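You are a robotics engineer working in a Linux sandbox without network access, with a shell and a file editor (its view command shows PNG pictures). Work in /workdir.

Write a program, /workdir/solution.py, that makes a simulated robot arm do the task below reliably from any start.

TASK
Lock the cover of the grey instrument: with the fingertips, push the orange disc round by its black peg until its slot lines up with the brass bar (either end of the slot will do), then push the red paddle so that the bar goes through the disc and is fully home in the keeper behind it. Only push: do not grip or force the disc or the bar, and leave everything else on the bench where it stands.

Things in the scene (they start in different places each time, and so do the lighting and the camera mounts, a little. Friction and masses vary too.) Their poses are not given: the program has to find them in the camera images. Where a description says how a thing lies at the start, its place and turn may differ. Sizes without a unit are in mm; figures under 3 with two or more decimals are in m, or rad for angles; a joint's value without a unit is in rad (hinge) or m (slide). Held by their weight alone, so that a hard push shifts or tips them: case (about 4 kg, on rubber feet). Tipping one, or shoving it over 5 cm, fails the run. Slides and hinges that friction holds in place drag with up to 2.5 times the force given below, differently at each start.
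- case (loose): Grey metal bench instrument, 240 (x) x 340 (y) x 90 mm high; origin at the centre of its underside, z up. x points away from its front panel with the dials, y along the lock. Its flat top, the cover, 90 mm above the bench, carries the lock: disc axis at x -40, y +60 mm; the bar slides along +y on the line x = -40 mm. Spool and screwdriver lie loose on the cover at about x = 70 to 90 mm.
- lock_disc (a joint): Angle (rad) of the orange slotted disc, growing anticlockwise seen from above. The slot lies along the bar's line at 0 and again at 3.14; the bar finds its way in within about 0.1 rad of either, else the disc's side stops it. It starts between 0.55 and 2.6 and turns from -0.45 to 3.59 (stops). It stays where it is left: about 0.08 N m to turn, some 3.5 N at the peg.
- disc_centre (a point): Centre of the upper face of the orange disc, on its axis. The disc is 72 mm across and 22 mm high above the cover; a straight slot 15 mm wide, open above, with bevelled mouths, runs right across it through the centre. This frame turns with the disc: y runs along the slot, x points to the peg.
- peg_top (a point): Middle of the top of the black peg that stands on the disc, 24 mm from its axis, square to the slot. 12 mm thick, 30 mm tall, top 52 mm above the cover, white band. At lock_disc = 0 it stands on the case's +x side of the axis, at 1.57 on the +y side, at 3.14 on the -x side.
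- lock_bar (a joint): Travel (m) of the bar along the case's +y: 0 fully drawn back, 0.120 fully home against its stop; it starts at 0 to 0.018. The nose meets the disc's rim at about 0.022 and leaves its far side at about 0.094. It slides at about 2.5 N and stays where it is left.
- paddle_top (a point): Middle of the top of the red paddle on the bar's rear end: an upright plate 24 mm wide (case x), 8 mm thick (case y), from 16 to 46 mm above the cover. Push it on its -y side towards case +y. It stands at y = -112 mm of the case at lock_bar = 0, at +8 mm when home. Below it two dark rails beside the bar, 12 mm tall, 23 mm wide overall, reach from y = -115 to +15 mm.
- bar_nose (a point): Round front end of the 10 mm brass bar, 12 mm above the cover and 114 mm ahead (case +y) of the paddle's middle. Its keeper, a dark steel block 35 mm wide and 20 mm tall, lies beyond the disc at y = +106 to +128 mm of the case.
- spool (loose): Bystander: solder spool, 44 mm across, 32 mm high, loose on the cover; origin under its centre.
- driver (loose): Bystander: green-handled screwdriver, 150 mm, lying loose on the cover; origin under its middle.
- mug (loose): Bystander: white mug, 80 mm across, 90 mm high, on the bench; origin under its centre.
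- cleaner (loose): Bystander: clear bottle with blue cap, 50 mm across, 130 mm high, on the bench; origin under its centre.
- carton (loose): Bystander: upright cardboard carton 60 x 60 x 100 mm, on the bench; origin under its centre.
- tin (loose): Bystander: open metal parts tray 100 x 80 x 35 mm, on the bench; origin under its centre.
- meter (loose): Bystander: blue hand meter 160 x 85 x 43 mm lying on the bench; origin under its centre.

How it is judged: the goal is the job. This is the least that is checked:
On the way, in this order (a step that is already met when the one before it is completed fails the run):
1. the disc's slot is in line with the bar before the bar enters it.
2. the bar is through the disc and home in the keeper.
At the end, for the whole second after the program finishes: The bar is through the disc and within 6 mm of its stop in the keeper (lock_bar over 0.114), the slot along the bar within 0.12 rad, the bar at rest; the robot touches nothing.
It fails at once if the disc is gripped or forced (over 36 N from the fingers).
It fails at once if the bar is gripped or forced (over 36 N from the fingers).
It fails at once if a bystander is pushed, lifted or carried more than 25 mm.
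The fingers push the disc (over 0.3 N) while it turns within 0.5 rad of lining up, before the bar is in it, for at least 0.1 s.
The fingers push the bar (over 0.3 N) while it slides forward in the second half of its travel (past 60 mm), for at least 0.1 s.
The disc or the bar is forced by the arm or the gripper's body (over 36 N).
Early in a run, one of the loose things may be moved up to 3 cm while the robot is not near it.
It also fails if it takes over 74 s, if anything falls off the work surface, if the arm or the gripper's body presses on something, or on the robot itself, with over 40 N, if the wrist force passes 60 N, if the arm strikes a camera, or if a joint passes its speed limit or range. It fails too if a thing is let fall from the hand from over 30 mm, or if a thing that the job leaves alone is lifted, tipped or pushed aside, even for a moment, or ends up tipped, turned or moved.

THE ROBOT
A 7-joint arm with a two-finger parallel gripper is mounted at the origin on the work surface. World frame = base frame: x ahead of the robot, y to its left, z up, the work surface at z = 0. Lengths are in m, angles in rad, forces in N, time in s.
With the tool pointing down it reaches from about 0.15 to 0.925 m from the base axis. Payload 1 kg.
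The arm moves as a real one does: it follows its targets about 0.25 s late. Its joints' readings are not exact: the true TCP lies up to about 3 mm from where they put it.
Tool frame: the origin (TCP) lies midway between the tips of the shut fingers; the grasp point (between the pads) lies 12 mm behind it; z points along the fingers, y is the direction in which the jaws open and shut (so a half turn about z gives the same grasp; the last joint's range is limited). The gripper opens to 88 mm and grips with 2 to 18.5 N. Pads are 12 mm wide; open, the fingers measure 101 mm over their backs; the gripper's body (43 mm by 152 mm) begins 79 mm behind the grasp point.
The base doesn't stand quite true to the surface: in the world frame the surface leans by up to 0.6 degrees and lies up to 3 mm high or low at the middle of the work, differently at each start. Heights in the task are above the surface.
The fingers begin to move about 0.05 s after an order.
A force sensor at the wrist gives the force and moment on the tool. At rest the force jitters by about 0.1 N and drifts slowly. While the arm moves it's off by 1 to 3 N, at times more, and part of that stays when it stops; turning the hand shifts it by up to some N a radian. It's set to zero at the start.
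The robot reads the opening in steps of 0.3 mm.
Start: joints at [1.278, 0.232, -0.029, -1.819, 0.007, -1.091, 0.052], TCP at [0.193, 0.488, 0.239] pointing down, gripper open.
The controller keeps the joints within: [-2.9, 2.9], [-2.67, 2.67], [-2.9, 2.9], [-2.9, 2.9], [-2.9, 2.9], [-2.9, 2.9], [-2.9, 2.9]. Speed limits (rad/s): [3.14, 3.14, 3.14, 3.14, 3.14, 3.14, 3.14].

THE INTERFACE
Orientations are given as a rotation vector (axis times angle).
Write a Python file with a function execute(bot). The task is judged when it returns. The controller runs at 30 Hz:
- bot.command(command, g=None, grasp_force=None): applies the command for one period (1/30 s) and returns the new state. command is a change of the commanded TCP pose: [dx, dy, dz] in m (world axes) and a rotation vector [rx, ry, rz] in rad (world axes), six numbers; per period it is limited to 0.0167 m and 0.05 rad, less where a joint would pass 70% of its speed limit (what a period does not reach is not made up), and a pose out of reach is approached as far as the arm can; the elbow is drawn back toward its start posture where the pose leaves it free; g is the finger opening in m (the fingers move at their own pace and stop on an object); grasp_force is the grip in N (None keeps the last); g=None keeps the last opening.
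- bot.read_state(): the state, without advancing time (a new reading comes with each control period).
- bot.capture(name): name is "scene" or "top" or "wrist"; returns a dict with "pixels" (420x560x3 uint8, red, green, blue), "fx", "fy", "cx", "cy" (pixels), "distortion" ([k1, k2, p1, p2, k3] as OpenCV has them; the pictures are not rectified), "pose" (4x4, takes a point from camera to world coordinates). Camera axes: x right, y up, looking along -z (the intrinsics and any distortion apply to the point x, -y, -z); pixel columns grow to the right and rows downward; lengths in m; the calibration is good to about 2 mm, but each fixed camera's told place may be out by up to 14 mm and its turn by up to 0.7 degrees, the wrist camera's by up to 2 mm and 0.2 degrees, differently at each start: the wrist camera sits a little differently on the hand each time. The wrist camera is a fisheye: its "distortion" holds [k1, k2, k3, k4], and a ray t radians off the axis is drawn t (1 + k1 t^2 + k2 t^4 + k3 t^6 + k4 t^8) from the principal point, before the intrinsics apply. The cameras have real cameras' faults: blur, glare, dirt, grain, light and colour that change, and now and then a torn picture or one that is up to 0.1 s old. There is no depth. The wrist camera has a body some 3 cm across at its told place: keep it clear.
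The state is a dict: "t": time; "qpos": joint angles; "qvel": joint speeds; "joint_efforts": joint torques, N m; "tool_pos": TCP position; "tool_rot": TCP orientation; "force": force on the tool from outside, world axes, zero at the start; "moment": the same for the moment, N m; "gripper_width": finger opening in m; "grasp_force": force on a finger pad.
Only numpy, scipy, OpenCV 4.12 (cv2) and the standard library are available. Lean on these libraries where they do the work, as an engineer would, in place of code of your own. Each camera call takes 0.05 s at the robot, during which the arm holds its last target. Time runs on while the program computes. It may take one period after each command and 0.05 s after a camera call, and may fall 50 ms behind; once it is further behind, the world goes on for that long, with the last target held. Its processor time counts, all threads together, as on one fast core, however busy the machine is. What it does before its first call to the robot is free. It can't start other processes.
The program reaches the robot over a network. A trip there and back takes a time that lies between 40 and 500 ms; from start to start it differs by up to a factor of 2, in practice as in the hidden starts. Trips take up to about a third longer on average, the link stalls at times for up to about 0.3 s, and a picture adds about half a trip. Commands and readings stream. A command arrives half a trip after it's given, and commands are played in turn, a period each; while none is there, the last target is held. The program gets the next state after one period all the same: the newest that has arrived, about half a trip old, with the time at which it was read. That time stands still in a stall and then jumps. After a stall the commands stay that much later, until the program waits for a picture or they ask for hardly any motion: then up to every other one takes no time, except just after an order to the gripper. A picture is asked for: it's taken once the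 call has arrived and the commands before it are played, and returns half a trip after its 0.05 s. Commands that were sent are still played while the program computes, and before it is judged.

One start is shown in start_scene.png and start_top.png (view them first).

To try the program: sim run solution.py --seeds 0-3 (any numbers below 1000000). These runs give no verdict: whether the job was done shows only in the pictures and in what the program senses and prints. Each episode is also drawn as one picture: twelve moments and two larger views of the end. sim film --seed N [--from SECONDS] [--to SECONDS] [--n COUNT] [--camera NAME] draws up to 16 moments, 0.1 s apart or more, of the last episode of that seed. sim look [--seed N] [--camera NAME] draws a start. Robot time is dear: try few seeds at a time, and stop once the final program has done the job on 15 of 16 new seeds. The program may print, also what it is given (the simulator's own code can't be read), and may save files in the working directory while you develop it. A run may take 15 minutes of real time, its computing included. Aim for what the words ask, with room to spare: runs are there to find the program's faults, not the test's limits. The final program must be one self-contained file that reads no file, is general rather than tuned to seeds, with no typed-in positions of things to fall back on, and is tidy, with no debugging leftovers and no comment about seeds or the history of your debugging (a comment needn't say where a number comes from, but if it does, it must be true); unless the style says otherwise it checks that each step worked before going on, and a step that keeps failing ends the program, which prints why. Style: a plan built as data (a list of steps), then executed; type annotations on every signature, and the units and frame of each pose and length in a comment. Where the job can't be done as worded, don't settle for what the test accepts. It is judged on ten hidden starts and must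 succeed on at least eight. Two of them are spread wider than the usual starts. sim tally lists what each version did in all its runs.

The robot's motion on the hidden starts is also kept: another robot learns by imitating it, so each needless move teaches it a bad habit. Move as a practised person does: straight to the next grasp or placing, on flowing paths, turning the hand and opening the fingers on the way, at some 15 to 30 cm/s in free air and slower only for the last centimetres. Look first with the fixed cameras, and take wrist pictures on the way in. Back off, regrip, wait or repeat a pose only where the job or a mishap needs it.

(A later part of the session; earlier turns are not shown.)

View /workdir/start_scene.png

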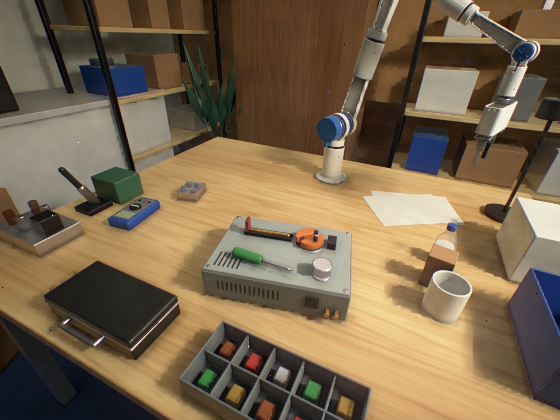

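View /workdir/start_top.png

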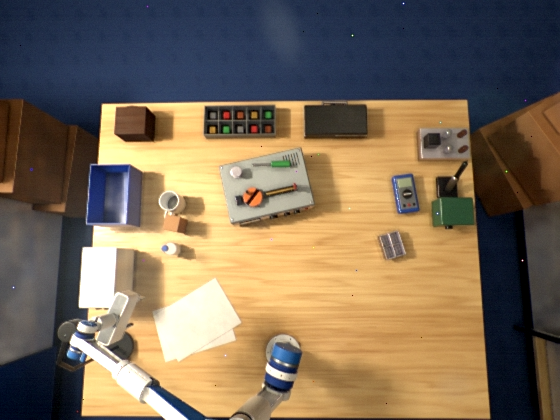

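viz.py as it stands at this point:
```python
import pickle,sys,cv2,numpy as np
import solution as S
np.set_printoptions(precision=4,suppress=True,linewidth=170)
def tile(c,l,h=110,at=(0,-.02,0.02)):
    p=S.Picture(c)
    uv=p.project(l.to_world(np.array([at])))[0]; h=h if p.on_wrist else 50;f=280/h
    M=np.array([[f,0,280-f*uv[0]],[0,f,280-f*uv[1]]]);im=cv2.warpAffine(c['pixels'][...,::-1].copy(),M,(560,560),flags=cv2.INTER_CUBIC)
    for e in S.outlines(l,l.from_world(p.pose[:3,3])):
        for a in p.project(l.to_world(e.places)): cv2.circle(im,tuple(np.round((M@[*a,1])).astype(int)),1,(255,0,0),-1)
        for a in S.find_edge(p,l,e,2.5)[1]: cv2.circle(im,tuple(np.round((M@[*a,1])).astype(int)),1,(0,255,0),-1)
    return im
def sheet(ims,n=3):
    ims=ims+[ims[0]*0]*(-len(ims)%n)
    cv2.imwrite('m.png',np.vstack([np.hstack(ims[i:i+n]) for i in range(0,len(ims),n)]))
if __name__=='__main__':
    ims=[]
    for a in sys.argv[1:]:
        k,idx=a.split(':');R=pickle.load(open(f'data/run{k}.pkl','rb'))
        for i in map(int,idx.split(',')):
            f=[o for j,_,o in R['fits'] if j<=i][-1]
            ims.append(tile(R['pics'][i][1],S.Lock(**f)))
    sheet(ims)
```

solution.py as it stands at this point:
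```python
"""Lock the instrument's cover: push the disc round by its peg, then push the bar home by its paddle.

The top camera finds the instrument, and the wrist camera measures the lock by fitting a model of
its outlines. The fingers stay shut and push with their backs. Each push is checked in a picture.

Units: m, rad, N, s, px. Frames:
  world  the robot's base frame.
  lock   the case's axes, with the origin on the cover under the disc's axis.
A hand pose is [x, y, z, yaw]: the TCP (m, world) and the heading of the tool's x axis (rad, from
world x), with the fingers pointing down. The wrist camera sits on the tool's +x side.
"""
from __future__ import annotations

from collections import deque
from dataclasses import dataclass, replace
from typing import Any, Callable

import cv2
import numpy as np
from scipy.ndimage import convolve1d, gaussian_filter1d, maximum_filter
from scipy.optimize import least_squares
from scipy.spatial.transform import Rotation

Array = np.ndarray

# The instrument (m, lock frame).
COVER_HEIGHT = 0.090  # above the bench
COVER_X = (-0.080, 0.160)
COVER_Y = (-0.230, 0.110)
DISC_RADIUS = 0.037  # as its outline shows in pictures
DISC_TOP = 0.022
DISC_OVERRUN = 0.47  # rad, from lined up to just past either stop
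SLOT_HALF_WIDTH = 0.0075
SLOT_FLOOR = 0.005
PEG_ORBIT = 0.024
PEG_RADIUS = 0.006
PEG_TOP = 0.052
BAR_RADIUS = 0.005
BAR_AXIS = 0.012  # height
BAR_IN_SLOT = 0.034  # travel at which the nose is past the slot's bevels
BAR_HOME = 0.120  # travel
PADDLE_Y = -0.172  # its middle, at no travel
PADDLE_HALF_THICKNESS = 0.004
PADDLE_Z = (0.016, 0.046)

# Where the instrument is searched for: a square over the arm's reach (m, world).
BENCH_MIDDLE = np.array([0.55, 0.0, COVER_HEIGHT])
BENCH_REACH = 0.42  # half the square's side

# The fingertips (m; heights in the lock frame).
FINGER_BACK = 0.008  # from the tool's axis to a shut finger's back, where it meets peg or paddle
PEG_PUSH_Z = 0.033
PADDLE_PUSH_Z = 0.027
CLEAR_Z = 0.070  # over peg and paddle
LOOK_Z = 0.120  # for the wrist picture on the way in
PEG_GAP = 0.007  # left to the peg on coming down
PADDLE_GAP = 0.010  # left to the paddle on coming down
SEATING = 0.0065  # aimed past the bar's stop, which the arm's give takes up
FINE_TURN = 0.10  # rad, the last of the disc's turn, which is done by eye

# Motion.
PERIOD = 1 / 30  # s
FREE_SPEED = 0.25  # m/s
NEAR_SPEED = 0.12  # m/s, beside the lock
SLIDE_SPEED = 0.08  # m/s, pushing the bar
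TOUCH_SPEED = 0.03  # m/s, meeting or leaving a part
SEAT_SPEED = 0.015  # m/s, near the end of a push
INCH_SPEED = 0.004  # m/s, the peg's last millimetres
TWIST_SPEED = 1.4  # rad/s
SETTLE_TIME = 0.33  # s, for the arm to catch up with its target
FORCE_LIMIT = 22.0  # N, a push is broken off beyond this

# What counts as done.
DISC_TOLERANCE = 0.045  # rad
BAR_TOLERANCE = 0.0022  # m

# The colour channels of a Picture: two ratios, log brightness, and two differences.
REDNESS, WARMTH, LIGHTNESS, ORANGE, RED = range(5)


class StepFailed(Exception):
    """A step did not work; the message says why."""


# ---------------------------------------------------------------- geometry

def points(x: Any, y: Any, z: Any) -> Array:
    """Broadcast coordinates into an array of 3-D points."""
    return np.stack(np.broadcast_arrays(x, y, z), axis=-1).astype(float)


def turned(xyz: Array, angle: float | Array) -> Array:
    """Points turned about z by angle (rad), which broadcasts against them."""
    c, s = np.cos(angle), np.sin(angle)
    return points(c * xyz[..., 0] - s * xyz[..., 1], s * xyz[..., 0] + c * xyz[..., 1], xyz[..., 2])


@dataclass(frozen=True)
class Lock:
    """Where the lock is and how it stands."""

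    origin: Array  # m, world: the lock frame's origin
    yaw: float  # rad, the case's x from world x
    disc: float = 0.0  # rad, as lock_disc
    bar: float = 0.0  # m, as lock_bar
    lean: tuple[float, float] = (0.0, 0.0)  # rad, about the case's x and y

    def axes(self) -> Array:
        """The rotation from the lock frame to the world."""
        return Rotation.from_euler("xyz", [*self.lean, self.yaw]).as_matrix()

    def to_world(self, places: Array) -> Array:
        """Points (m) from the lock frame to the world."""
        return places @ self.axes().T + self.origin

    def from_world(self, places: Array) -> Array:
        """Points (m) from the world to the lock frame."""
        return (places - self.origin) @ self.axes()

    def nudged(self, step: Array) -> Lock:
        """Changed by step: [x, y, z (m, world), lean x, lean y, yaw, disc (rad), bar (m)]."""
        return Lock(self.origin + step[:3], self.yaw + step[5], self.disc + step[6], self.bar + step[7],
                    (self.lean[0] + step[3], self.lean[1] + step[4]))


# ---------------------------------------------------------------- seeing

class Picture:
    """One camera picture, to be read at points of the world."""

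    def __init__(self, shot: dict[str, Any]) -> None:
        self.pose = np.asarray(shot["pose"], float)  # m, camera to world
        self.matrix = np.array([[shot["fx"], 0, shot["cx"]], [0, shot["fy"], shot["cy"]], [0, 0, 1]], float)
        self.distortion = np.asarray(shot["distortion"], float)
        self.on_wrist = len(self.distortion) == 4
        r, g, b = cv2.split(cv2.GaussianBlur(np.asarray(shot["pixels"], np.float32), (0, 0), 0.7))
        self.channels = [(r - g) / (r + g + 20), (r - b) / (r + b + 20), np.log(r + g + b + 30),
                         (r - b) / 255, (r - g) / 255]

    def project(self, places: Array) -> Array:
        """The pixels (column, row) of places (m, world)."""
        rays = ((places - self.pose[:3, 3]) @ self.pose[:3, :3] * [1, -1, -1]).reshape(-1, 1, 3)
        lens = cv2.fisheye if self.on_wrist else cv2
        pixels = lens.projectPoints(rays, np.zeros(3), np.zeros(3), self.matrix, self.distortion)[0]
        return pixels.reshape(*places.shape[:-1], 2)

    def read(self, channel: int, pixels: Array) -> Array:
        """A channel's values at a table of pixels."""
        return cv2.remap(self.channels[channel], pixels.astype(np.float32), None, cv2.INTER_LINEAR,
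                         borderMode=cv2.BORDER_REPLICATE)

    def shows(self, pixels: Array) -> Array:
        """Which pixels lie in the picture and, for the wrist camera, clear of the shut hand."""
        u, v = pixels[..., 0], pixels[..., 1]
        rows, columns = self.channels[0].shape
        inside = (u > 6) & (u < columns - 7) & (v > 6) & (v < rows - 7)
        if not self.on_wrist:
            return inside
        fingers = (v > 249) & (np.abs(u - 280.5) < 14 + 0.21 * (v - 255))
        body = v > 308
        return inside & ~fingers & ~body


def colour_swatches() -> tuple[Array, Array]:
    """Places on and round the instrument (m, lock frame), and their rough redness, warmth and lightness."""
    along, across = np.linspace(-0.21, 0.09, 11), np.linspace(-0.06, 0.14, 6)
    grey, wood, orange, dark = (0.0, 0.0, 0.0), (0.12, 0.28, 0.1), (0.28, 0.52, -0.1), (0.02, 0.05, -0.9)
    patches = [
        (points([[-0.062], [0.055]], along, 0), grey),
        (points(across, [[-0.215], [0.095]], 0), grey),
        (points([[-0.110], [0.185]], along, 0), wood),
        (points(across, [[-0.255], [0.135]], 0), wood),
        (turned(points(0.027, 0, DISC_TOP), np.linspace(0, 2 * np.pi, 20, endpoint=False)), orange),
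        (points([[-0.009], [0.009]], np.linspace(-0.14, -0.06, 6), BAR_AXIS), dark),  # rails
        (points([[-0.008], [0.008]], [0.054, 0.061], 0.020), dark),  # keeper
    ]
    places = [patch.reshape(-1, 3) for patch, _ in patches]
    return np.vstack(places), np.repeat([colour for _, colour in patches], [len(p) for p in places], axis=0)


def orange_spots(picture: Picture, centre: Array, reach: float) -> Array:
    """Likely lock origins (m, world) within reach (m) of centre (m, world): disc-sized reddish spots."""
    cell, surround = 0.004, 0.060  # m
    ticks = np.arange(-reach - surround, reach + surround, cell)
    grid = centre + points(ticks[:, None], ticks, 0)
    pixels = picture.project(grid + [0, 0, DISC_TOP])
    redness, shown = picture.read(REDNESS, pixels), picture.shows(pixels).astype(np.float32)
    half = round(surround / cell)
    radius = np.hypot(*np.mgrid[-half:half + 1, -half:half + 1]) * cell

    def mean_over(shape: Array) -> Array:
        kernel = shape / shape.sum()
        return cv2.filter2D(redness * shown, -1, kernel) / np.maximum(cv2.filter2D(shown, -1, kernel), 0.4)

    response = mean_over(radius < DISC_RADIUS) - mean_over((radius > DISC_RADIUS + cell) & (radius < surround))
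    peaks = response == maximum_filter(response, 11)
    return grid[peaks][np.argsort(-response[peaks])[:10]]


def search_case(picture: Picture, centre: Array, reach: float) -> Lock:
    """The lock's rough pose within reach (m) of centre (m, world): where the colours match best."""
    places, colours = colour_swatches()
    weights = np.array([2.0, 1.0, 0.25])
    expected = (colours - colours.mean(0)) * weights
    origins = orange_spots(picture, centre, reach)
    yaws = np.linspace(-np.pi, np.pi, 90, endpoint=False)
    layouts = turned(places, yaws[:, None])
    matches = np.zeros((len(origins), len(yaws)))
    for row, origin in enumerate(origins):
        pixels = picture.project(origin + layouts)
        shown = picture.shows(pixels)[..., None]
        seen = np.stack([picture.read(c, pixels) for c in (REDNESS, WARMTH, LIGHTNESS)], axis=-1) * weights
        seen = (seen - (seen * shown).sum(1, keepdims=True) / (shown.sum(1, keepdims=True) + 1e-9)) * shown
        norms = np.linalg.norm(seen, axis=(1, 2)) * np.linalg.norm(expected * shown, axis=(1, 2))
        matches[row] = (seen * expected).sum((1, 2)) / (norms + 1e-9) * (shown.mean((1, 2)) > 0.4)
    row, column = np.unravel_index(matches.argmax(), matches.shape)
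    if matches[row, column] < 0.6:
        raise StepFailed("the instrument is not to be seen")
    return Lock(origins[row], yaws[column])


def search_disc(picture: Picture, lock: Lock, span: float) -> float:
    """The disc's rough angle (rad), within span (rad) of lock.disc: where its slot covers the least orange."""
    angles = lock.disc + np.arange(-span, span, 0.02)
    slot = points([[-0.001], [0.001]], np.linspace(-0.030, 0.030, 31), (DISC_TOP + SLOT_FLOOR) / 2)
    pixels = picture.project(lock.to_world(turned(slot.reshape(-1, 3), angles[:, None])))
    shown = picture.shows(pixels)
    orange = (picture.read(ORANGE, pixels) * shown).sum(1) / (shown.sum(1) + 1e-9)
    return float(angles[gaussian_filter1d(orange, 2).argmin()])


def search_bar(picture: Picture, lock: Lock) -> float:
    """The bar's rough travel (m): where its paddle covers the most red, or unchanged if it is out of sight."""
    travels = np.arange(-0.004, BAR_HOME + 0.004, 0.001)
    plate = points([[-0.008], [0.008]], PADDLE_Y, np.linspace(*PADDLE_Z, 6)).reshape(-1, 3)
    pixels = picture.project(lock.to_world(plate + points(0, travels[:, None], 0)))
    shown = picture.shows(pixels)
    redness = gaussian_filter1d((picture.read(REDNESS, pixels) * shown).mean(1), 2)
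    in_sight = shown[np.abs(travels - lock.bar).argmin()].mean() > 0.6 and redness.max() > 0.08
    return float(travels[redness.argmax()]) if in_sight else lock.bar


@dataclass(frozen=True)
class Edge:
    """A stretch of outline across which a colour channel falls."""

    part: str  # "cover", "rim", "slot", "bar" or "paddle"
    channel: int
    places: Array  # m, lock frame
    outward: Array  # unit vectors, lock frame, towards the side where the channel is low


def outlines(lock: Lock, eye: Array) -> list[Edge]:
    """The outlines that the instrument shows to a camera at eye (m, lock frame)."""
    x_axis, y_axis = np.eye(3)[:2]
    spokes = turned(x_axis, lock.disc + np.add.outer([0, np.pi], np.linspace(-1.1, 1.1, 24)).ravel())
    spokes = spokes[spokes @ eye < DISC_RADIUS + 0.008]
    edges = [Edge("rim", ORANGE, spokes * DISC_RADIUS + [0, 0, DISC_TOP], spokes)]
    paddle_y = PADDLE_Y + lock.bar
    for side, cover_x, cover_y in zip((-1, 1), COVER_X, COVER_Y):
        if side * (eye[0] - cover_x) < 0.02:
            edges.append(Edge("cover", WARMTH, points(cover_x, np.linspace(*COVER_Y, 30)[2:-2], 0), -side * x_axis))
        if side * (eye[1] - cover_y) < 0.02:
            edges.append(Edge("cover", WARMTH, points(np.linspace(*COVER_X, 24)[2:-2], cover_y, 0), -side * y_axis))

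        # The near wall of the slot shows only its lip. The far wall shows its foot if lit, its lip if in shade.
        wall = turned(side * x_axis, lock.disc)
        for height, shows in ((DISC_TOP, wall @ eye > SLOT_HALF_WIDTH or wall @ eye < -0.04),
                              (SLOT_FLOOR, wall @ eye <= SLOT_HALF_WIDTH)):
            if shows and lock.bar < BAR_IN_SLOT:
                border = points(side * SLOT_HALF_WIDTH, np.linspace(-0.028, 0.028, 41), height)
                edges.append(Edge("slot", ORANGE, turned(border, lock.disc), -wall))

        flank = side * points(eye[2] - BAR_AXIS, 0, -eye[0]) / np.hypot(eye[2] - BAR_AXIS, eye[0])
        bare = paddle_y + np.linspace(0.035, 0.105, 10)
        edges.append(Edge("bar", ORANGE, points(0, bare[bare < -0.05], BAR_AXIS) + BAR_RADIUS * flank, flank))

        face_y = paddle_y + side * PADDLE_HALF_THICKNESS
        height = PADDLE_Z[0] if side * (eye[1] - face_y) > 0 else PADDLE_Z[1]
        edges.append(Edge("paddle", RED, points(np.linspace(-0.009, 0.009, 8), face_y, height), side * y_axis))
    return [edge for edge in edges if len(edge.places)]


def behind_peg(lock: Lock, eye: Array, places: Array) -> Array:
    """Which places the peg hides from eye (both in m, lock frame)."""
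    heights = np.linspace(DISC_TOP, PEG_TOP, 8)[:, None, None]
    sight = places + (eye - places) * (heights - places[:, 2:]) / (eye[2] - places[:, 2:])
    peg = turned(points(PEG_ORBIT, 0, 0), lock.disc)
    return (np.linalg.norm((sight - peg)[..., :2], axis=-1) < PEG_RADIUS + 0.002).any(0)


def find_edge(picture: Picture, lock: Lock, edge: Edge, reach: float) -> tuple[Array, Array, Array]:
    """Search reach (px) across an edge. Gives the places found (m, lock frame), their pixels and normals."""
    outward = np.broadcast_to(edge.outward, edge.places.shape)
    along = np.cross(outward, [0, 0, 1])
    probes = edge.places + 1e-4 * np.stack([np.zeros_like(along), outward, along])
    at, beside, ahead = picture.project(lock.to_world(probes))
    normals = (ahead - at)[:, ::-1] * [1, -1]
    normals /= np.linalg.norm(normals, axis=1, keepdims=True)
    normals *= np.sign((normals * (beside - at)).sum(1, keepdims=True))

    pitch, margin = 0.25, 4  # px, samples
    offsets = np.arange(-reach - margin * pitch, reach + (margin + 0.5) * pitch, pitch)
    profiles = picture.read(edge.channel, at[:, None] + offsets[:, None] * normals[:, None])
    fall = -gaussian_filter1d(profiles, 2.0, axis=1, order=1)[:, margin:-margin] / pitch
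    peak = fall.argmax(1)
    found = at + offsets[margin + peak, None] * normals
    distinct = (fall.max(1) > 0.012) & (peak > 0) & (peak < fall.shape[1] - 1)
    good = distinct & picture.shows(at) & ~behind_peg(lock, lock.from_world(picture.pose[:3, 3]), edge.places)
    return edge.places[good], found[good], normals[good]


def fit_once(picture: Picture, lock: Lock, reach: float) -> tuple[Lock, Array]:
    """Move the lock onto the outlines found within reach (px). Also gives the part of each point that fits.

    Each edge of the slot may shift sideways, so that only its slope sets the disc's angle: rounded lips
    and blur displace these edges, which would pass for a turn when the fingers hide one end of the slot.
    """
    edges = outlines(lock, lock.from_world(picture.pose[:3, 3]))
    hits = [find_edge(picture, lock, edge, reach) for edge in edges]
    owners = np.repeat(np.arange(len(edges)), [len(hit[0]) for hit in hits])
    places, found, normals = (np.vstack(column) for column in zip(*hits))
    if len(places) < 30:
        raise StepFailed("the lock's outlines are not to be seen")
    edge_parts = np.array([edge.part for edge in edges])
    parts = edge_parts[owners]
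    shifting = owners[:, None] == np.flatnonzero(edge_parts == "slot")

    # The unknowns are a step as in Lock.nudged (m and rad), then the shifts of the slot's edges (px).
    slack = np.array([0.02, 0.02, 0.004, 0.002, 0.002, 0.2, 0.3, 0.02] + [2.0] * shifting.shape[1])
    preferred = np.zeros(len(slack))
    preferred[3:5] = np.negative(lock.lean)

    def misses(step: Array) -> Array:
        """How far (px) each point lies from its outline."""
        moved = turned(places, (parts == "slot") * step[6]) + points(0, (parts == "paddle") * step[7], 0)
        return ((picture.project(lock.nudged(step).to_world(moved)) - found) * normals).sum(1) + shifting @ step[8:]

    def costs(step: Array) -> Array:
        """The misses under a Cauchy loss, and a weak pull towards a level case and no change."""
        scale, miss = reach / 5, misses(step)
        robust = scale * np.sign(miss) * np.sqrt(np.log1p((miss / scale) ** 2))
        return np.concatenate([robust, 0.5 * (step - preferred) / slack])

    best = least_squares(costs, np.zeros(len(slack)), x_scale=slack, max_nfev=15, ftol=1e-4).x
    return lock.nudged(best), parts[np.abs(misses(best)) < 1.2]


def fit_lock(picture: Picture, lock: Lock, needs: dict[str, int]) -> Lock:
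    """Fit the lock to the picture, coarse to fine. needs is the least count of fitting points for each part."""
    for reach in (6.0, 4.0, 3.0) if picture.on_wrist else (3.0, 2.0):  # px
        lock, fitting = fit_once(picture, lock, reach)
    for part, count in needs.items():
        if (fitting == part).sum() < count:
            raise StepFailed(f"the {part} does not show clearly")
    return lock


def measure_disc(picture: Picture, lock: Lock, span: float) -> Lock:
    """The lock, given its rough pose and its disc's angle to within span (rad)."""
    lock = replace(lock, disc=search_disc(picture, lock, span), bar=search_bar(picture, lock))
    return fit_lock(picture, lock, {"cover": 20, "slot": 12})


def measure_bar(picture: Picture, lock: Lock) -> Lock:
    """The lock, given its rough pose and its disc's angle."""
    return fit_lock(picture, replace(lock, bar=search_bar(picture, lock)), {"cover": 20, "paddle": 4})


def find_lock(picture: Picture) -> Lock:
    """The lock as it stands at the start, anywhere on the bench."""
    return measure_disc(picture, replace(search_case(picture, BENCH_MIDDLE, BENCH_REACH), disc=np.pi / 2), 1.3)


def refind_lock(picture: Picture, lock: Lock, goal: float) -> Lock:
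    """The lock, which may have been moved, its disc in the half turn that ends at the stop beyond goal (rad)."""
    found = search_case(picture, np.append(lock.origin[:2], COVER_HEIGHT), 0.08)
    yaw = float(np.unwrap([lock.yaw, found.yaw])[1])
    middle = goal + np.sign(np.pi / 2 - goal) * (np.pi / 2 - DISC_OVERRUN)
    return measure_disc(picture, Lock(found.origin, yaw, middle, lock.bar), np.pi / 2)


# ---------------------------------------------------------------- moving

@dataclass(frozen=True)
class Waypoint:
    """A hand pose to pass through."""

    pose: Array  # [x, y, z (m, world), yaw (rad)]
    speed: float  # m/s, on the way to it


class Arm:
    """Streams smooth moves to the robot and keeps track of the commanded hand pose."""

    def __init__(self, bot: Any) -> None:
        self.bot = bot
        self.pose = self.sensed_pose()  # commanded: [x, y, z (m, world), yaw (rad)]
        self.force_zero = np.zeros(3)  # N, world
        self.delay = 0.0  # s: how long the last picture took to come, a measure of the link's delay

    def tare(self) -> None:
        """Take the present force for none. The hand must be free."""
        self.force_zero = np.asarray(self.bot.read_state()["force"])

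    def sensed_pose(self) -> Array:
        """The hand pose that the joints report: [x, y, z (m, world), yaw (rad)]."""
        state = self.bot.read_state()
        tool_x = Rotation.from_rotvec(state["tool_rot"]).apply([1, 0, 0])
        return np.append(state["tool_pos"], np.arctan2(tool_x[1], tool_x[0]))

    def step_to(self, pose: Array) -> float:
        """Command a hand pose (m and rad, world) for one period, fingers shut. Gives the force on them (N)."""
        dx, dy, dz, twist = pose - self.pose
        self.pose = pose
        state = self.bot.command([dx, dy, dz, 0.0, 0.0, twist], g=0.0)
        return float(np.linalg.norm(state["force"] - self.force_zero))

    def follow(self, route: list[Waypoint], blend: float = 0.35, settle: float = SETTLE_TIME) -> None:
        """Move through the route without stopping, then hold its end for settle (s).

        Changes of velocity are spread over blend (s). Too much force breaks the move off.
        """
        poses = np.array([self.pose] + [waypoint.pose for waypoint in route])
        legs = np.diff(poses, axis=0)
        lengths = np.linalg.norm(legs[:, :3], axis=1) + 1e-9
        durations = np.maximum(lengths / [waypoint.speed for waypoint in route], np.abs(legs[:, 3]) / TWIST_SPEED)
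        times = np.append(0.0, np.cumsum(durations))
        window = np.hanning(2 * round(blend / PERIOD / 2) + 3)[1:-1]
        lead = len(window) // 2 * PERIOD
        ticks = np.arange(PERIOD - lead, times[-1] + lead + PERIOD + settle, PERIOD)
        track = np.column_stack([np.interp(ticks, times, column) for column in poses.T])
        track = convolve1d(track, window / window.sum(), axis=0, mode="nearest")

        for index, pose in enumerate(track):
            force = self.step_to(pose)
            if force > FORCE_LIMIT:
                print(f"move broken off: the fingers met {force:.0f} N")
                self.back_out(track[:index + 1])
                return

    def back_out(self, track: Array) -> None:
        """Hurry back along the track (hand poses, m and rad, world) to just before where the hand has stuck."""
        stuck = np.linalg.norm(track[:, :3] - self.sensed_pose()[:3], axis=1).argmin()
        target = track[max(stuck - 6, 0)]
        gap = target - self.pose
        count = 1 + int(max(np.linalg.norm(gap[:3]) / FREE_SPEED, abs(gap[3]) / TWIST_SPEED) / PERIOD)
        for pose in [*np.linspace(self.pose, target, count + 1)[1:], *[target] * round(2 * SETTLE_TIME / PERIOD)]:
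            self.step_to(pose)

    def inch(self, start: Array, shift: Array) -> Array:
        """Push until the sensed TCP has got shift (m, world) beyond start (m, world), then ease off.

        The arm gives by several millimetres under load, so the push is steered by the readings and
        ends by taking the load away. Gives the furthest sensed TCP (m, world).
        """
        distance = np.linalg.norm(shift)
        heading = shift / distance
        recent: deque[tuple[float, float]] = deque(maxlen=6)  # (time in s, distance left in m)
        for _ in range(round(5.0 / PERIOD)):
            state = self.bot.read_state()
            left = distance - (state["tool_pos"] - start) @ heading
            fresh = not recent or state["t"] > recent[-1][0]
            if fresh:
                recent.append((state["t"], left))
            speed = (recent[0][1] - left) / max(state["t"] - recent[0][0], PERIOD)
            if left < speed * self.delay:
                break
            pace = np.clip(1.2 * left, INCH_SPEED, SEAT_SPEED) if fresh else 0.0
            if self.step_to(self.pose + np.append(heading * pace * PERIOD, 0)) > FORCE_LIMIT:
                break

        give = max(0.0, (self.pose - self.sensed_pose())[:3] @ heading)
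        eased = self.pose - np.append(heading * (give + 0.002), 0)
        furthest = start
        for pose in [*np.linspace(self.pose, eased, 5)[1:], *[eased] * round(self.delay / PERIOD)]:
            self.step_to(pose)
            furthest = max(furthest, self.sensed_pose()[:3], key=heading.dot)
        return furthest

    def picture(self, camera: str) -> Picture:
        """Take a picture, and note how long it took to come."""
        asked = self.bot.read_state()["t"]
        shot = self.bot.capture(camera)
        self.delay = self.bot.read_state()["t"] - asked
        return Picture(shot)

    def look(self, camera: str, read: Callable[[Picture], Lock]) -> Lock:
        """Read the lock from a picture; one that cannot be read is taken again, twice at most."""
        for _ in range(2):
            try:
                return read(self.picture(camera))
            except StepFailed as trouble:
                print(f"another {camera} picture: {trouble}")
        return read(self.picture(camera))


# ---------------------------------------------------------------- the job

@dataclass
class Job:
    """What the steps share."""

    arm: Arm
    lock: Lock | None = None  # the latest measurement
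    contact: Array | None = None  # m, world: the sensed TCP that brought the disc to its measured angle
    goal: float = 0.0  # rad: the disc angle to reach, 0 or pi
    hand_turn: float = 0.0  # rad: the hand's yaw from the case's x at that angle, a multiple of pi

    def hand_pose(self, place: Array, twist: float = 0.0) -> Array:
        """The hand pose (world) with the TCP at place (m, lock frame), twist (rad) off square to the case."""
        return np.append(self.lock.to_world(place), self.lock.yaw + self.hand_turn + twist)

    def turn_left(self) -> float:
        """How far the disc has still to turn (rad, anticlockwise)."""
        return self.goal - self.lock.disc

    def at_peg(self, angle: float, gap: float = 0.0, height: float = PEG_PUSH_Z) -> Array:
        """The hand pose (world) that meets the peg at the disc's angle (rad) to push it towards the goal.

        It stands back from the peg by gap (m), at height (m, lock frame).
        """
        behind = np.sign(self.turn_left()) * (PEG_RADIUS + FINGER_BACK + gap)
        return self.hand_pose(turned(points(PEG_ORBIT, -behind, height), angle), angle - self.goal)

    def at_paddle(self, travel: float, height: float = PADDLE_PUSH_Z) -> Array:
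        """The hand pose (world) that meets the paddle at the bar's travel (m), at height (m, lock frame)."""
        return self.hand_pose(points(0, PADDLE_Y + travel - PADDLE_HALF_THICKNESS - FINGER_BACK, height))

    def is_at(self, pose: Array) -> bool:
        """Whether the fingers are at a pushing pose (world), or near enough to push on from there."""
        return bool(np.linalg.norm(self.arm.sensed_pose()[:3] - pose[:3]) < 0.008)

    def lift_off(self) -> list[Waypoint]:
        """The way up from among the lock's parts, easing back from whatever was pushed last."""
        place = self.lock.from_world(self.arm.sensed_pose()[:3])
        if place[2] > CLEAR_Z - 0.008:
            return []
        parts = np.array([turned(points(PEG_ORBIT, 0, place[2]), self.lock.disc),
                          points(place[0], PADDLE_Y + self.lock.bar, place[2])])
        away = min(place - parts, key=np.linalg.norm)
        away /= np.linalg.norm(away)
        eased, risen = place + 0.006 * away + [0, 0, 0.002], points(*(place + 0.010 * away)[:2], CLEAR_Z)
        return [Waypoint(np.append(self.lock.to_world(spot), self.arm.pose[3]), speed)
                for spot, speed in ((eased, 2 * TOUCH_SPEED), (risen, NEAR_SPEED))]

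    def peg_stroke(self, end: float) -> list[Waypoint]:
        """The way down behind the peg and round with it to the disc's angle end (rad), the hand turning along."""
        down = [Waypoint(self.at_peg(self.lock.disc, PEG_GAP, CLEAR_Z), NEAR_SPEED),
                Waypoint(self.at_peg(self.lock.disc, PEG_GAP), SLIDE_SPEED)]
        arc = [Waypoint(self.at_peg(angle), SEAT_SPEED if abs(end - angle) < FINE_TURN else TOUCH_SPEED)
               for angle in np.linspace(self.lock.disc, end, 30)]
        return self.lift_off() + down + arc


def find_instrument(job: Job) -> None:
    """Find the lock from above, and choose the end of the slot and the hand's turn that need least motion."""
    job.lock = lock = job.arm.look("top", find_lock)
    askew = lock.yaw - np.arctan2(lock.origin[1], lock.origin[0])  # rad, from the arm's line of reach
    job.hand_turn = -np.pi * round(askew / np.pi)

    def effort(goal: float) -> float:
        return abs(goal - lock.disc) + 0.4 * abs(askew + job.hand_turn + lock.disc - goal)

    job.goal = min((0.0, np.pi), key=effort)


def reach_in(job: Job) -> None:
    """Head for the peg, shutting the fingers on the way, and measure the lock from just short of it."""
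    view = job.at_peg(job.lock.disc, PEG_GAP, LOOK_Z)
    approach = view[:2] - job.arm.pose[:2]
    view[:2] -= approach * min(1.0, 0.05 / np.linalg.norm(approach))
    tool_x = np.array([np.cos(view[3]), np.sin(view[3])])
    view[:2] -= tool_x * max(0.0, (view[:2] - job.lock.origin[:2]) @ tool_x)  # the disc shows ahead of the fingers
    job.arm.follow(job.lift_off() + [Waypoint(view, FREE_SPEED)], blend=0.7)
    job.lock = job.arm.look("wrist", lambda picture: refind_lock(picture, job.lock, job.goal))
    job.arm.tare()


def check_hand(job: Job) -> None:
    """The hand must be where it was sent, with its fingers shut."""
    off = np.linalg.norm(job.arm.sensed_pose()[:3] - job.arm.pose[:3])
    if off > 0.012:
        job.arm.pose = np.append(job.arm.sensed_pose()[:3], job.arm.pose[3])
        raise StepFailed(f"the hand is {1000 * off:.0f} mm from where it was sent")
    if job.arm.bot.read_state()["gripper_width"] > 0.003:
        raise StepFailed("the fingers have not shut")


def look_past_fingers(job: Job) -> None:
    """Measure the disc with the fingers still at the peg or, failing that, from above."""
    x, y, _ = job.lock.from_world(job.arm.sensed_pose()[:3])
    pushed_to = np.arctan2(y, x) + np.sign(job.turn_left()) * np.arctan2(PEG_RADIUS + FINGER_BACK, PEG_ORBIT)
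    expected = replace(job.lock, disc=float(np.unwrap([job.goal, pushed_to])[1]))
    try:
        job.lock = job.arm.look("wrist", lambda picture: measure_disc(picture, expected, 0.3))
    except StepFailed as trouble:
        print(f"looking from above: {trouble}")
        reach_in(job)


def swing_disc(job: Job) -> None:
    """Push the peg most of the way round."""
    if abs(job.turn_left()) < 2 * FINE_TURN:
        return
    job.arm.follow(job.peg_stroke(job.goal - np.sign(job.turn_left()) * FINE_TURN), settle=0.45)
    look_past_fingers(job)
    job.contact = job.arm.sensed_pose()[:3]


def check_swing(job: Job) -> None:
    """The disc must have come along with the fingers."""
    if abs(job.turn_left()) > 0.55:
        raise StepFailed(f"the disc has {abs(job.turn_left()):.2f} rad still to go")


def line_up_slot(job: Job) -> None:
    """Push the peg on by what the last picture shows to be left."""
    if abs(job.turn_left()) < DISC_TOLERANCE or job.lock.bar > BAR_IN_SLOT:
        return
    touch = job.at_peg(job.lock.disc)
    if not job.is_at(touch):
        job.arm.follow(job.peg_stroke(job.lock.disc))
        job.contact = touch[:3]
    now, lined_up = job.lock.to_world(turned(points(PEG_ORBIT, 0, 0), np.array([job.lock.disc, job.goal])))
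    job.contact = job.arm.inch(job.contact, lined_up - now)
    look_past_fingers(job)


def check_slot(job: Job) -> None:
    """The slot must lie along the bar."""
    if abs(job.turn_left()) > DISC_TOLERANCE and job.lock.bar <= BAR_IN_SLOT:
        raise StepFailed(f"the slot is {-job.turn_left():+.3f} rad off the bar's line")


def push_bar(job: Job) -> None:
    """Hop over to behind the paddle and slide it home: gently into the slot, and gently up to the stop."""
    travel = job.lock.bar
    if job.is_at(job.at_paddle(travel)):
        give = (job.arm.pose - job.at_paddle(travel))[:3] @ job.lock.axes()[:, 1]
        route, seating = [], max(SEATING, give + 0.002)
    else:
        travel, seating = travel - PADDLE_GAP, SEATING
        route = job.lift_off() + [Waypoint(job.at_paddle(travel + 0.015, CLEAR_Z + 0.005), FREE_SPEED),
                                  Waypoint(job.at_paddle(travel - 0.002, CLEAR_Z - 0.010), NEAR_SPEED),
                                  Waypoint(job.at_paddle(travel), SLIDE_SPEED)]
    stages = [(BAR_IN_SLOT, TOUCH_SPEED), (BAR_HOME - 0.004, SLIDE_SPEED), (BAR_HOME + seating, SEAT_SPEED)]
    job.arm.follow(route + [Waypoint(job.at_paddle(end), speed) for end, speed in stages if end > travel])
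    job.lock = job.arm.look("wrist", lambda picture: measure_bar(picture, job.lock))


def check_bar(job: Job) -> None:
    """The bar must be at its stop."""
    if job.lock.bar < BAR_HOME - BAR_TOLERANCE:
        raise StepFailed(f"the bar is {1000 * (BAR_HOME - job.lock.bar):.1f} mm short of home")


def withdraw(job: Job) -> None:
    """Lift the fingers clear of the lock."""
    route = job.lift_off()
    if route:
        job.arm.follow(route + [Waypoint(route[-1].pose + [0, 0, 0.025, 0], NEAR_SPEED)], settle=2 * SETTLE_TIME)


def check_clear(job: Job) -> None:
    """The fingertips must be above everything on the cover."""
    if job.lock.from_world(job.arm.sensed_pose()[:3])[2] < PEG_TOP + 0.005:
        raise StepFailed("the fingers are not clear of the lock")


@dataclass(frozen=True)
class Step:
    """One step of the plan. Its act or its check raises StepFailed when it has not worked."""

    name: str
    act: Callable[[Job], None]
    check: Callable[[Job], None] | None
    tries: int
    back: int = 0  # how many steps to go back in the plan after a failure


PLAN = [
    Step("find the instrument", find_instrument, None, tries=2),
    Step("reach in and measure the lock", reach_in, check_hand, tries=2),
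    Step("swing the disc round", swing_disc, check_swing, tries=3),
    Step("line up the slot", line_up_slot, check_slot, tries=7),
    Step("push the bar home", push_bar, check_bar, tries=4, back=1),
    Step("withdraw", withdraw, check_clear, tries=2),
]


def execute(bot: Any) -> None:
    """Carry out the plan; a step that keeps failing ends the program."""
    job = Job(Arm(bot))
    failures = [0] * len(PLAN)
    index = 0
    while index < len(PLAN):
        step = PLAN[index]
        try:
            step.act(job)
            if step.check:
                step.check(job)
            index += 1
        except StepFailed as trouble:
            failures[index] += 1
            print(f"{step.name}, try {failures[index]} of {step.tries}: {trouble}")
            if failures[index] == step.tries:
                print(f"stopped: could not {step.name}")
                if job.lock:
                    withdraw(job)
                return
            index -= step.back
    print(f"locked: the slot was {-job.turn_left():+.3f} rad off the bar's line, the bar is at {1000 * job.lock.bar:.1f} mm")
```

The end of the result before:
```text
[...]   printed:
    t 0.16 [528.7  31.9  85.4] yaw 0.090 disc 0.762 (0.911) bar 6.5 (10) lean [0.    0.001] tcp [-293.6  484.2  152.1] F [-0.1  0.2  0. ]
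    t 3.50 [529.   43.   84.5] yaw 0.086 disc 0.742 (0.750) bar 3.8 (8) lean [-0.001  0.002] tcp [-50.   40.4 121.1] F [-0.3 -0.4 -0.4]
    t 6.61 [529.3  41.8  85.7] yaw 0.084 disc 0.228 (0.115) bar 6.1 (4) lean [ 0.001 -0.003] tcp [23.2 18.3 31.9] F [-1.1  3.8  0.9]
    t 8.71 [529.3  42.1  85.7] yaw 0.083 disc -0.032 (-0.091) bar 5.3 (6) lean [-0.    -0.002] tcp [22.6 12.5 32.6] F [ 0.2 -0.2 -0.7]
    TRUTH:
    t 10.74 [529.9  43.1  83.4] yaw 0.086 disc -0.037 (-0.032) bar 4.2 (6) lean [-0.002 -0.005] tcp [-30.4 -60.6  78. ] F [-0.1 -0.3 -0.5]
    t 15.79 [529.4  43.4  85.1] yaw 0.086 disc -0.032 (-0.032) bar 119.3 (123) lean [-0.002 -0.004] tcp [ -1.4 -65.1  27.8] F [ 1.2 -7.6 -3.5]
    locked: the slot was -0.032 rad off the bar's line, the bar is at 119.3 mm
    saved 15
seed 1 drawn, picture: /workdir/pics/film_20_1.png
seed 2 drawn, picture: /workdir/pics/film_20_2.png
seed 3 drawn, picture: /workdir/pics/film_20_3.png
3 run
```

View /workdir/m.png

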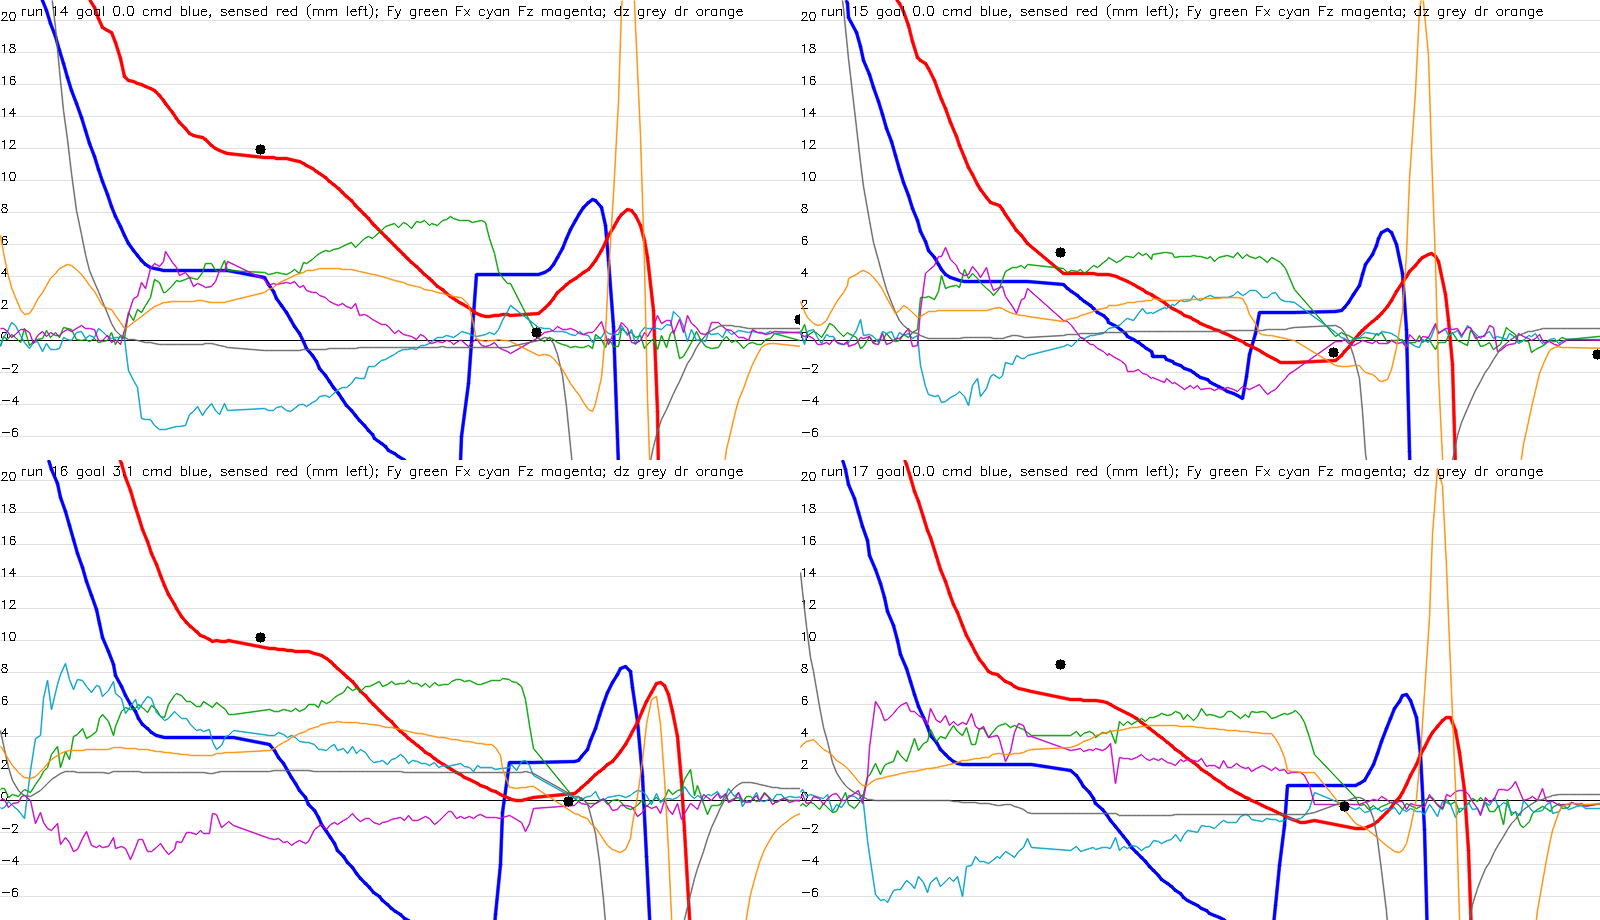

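```bash
cd /workdir; python3 - <<'E'
s=open('solution.py').read()
def rep(a,b):
    global s
    assert s.count(a)==1,(s.count(a),a)
    s=s.replace(a,b)
def between(a,b,new):
    global s
    i=s.index(a);j=s.index(b,i);s=s[:i]+new+s[j:]
rep("FORCE_LIMIT = 22.0","FORCE_LIMIT = 18.0")
rep("SEATING = 0.0065 ","SEATING = 0.006 ")
rep("> 0.55:","> 0.8:")
rep("NEAR_SPEED)], settle=2 * SETTLE_TIME)","NEAR_SPEED)])")
between('def measure_bar(','def find_lock(','''def measure_bar(picture: Picture, lock: Lock) -> Lock:
    """The lock, given its rough pose. The disc is measured afresh only if the bar has not got into it."""
    lock = replace(lock, bar=search_bar(picture, lock))
    if lock.bar < BAR_IN_SLOT:
        lock = replace(lock, disc=search_disc(picture, lock, DISC_OVERRUN))
    return fit_lock(picture, lock, {"cover": 20, "paddle": 4})


''')
rep("stages = [(BAR_IN_SLOT, TOUCH_SPEED),","stages = [(BAR_IN_SLOT + ENTRY_SPEED * SETTLE_TIME, ENTRY_SPEED),\n             ")
rep("TOUCH_SPEED = 0.03  # m/s, meeting or leaving a part\n","ENTRY_SPEED = 0.04  # m/s, meeting the paddle and entering the slot\nSWING_SPEED = 0.03  # m/s, pushing the peg\n")
rep("else TOUCH_SPEED)","else SWING_SPEED)")
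rep("2 * TOUCH_SPEED","SLIDE_SPEED")
rep('''    job.lock = job.arm.look("wrist", lambda picture: measure_bar''','''    pushed_to = (job.arm.sensed_pose() - job.at_paddle(0.0))[:3] @ job.lock.axes()[:, 1]
    job.lock = replace(job.lock, bar=float(np.clip(pushed_to, job.lock.bar, BAR_HOME)))
    job.lock = job.arm.look("wrist", lambda picture: measure_bar''')
open('solution.py','w').write(s)
E
for s in $(seq 100 147); do sim look --seed $s --camera top; done | awk '{print $2}' > looks.txt
cat > t5.py <<'E'
from viz import *
import inspect
src=inspect.getsource(S.search_case).replace("    if matches[row","    S_M[:]=np.sort(matches.max(1))[::-1][:2]\n    if matches[row")
S.S_M=np.zeros(2);exec(src,S.__dict__)
c=dict(pickle.load(open('data/run14.pkl','rb'))['pics'][0][1]);ims=[]
for f in open('looks.txt').read().split():
    c['pixels']=cv2.imread(f)[...,::-1].copy()
    try:
        l=S.find_lock(S.Picture(c));ft=S.fit_once(S.Picture(c),l,2)[1]
        print(f[-11:],S.S_M.round(2),l.origin.round(3),'%.2f %.2f %.3f'%(l.yaw,l.disc,l.bar),(ft=='cover').sum(),(ft=='slot').sum());ims.append(cv2.resize(tile(c,l),(240,240),interpolation=cv2.INTER_AREA))
    except S.StepFailed as e: print(f,e,S.S_M)
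sheet(ims,8)
E
python3 t5.py
```

View /workdir/m.png

```text
/look_9.png [0.89 0.41] [0.603 0.125 0.079] -0.50 2.55 0.013 65 82
look_10.png [0.95 0.46] [ 0.559 -0.096  0.098] 0.07 1.15 0.015 66 82
look_11.png [0.94 0.47] [ 0.432 -0.011  0.061] -0.22 1.95 0.008 87 82
look_12.png [0.8  0.62] [0.515 0.098 0.075] 0.39 2.29 0.002 65 123
look_13.png [0.91 0.55] [0.561 0.067 0.086] -0.44 1.32 0.012 66 123
look_14.png [0.94 0.56] [0.555 0.068 0.086] -0.03 1.38 0.003 64 123
look_15.png [0.91 0.51] [0.611 0.01  0.063] -0.03 2.52 0.003 66 123
look_16.png [0.95 0.49] [0.487 0.043 0.064] 0.24 1.56 0.001 66 82
look_17.png [0.94 0.42] [0.492 0.109 0.086] -0.22 1.06 0.000 66 123
look_18.png [0.9  0.54] [0.627 0.076 0.077] -0.23 1.79 0.001 66 123
look_19.png [0.91 0.43] [0.661 0.135 0.075] -0.01 1.04 0.015 66 123
look_20.png [0.92 0.52] [ 0.551 -0.053  0.058] 0.17 2.15 0.000 66 123
look_21.png [0.89 0.46] [0.518 0.248 0.089] -0.56 0.70 0.013 72 123
look_22.png [0.92 0.56] [ 0.492 -0.026  0.067] 0.10 1.48 0.017 66 82
look_23.png [0.9  0.52] [ 0.577 -0.068  0.094] 0.19 1.78 0.010 66 123
look_24.png [0.91 0.38] [0.465 0.07  0.093] 0.35 0.55 0.002 66 123
look_25.png [0.72 0.48] [0.522 0.116 0.098] 0.50 1.57 0.010 50 82
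look_26.png [0.9  0.47] [ 0.442 -0.084  0.087] -0.17 1.62 0.005 63 123
look_27.png [0.89 0.62] [0.588 0.035 0.08 ] -0.30 1.64 0.002 66 123
look_28.png [0.92 0.45] [0.613 0.024 0.092] -0.41 2.10 0.001 66 82
look_29.png [0.91 0.52] [ 0.466 -0.121  0.067] 0.16 1.73 0.008 87 123
look_30.png [0.93 0.46] [0.633 0.073 0.069] 0.08 1.77 0.013 66 82
look_31.png [0.89 0.4 ] [0.652 0.099 0.062] -0.31 2.23 0.012 66 82
look_32.png [0.9  0.56] [ 0.586 -0.092  0.061] -0.37 0.91 0.012 66 123
look_33.png [0.88 0.48] [0.625 0.152 0.081] 0.27 1.88 0.019 66 82
look_34.png [0.96 0.4 ] [ 0.548 -0.044  0.076] -0.35 0.79 0.013 66 123
look_35.png [0.91 0.51] [0.551 0.085 0.07 ] 0.52 0.84 0.002 66 123
look_36.png [0.87 0.46] [ 0.549 -0.015  0.06 ] 0.42 1.22 0.007 66 82
look_37.png [0.92 0.52] [0.53  0.102 0.076] -0.12 0.72 0.009 66 123
look_38.png [0.93 0.48] [ 0.578 -0.098  0.081] 0.44 2.14 0.014 46 123
look_39.png [0.95 0.52] [ 0.573 -0.128  0.058] -0.13 2.10 0.008 66 123
look_40.png [0.92 0.48] [0.637 0.157 0.077] -0.41 0.72 0.024 46 117
look_41.png [0.89 0.52] [0.455 0.09  0.071] 0.43 2.25 0.010 66 123
look_42.png [0.92 0.53] [ 0.476 -0.019  0.064] 0.07 1.77 0.005 66 123
look_43.png [0.92 0.46] [ 0.582 -0.027  0.07 ] 0.30 1.19 0.012 66 82
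look_44.png [0.92 0.44] [0.522 0.018 0.066] 0.53 1.01 0.002 65 82
look_45.png [0.94 0.46] [ 0.591 -0.102  0.092] -0.15 2.25 0.008 65 123
look_46.png [0.89 0.53] [0.576 0.012 0.066] 0.03 2.28 0.017 66 123
look_47.png [0.94 0.47] [0.481 0.176 0.066] 0.48 2.30 0.010 66 123
look_48.png [0.9  0.52] [0.629 0.011 0.059] -0.51 2.49 -0.001 66 123
look_49.png [0.93 0.69] [0.537 0.037 0.089] -0.33 1.81 0.008 66 123
look_50.png [0.92 0.52] [0.484 0.119 0.086] -0.37 1.67 0.014 87 123
look_51.png [0.92 0.5 ] [ 0.502 -0.131  0.107] 0.50 2.13 0.015 69 123
look_52.png [0.91 0.44] [0.593 0.111 0.101] 0.17 1.99 0.016 66 82
look_53.png [0.92 0.42] [0.514 0.052 0.075] -0.46 1.17 -0.001 66 123
look_54.png [0.94 0.5 ] [ 0.519 -0.082  0.09 ] -0.33 2.35 0.011 66 123
look_55.png [0.94 0.57] [ 0.649 -0.076  0.071] -0.19 2.41 0.001 66 123
look_56.png [0.91 0.5 ] [0.606 0.037 0.066] 0.05 2.13 0.005 66 123
```

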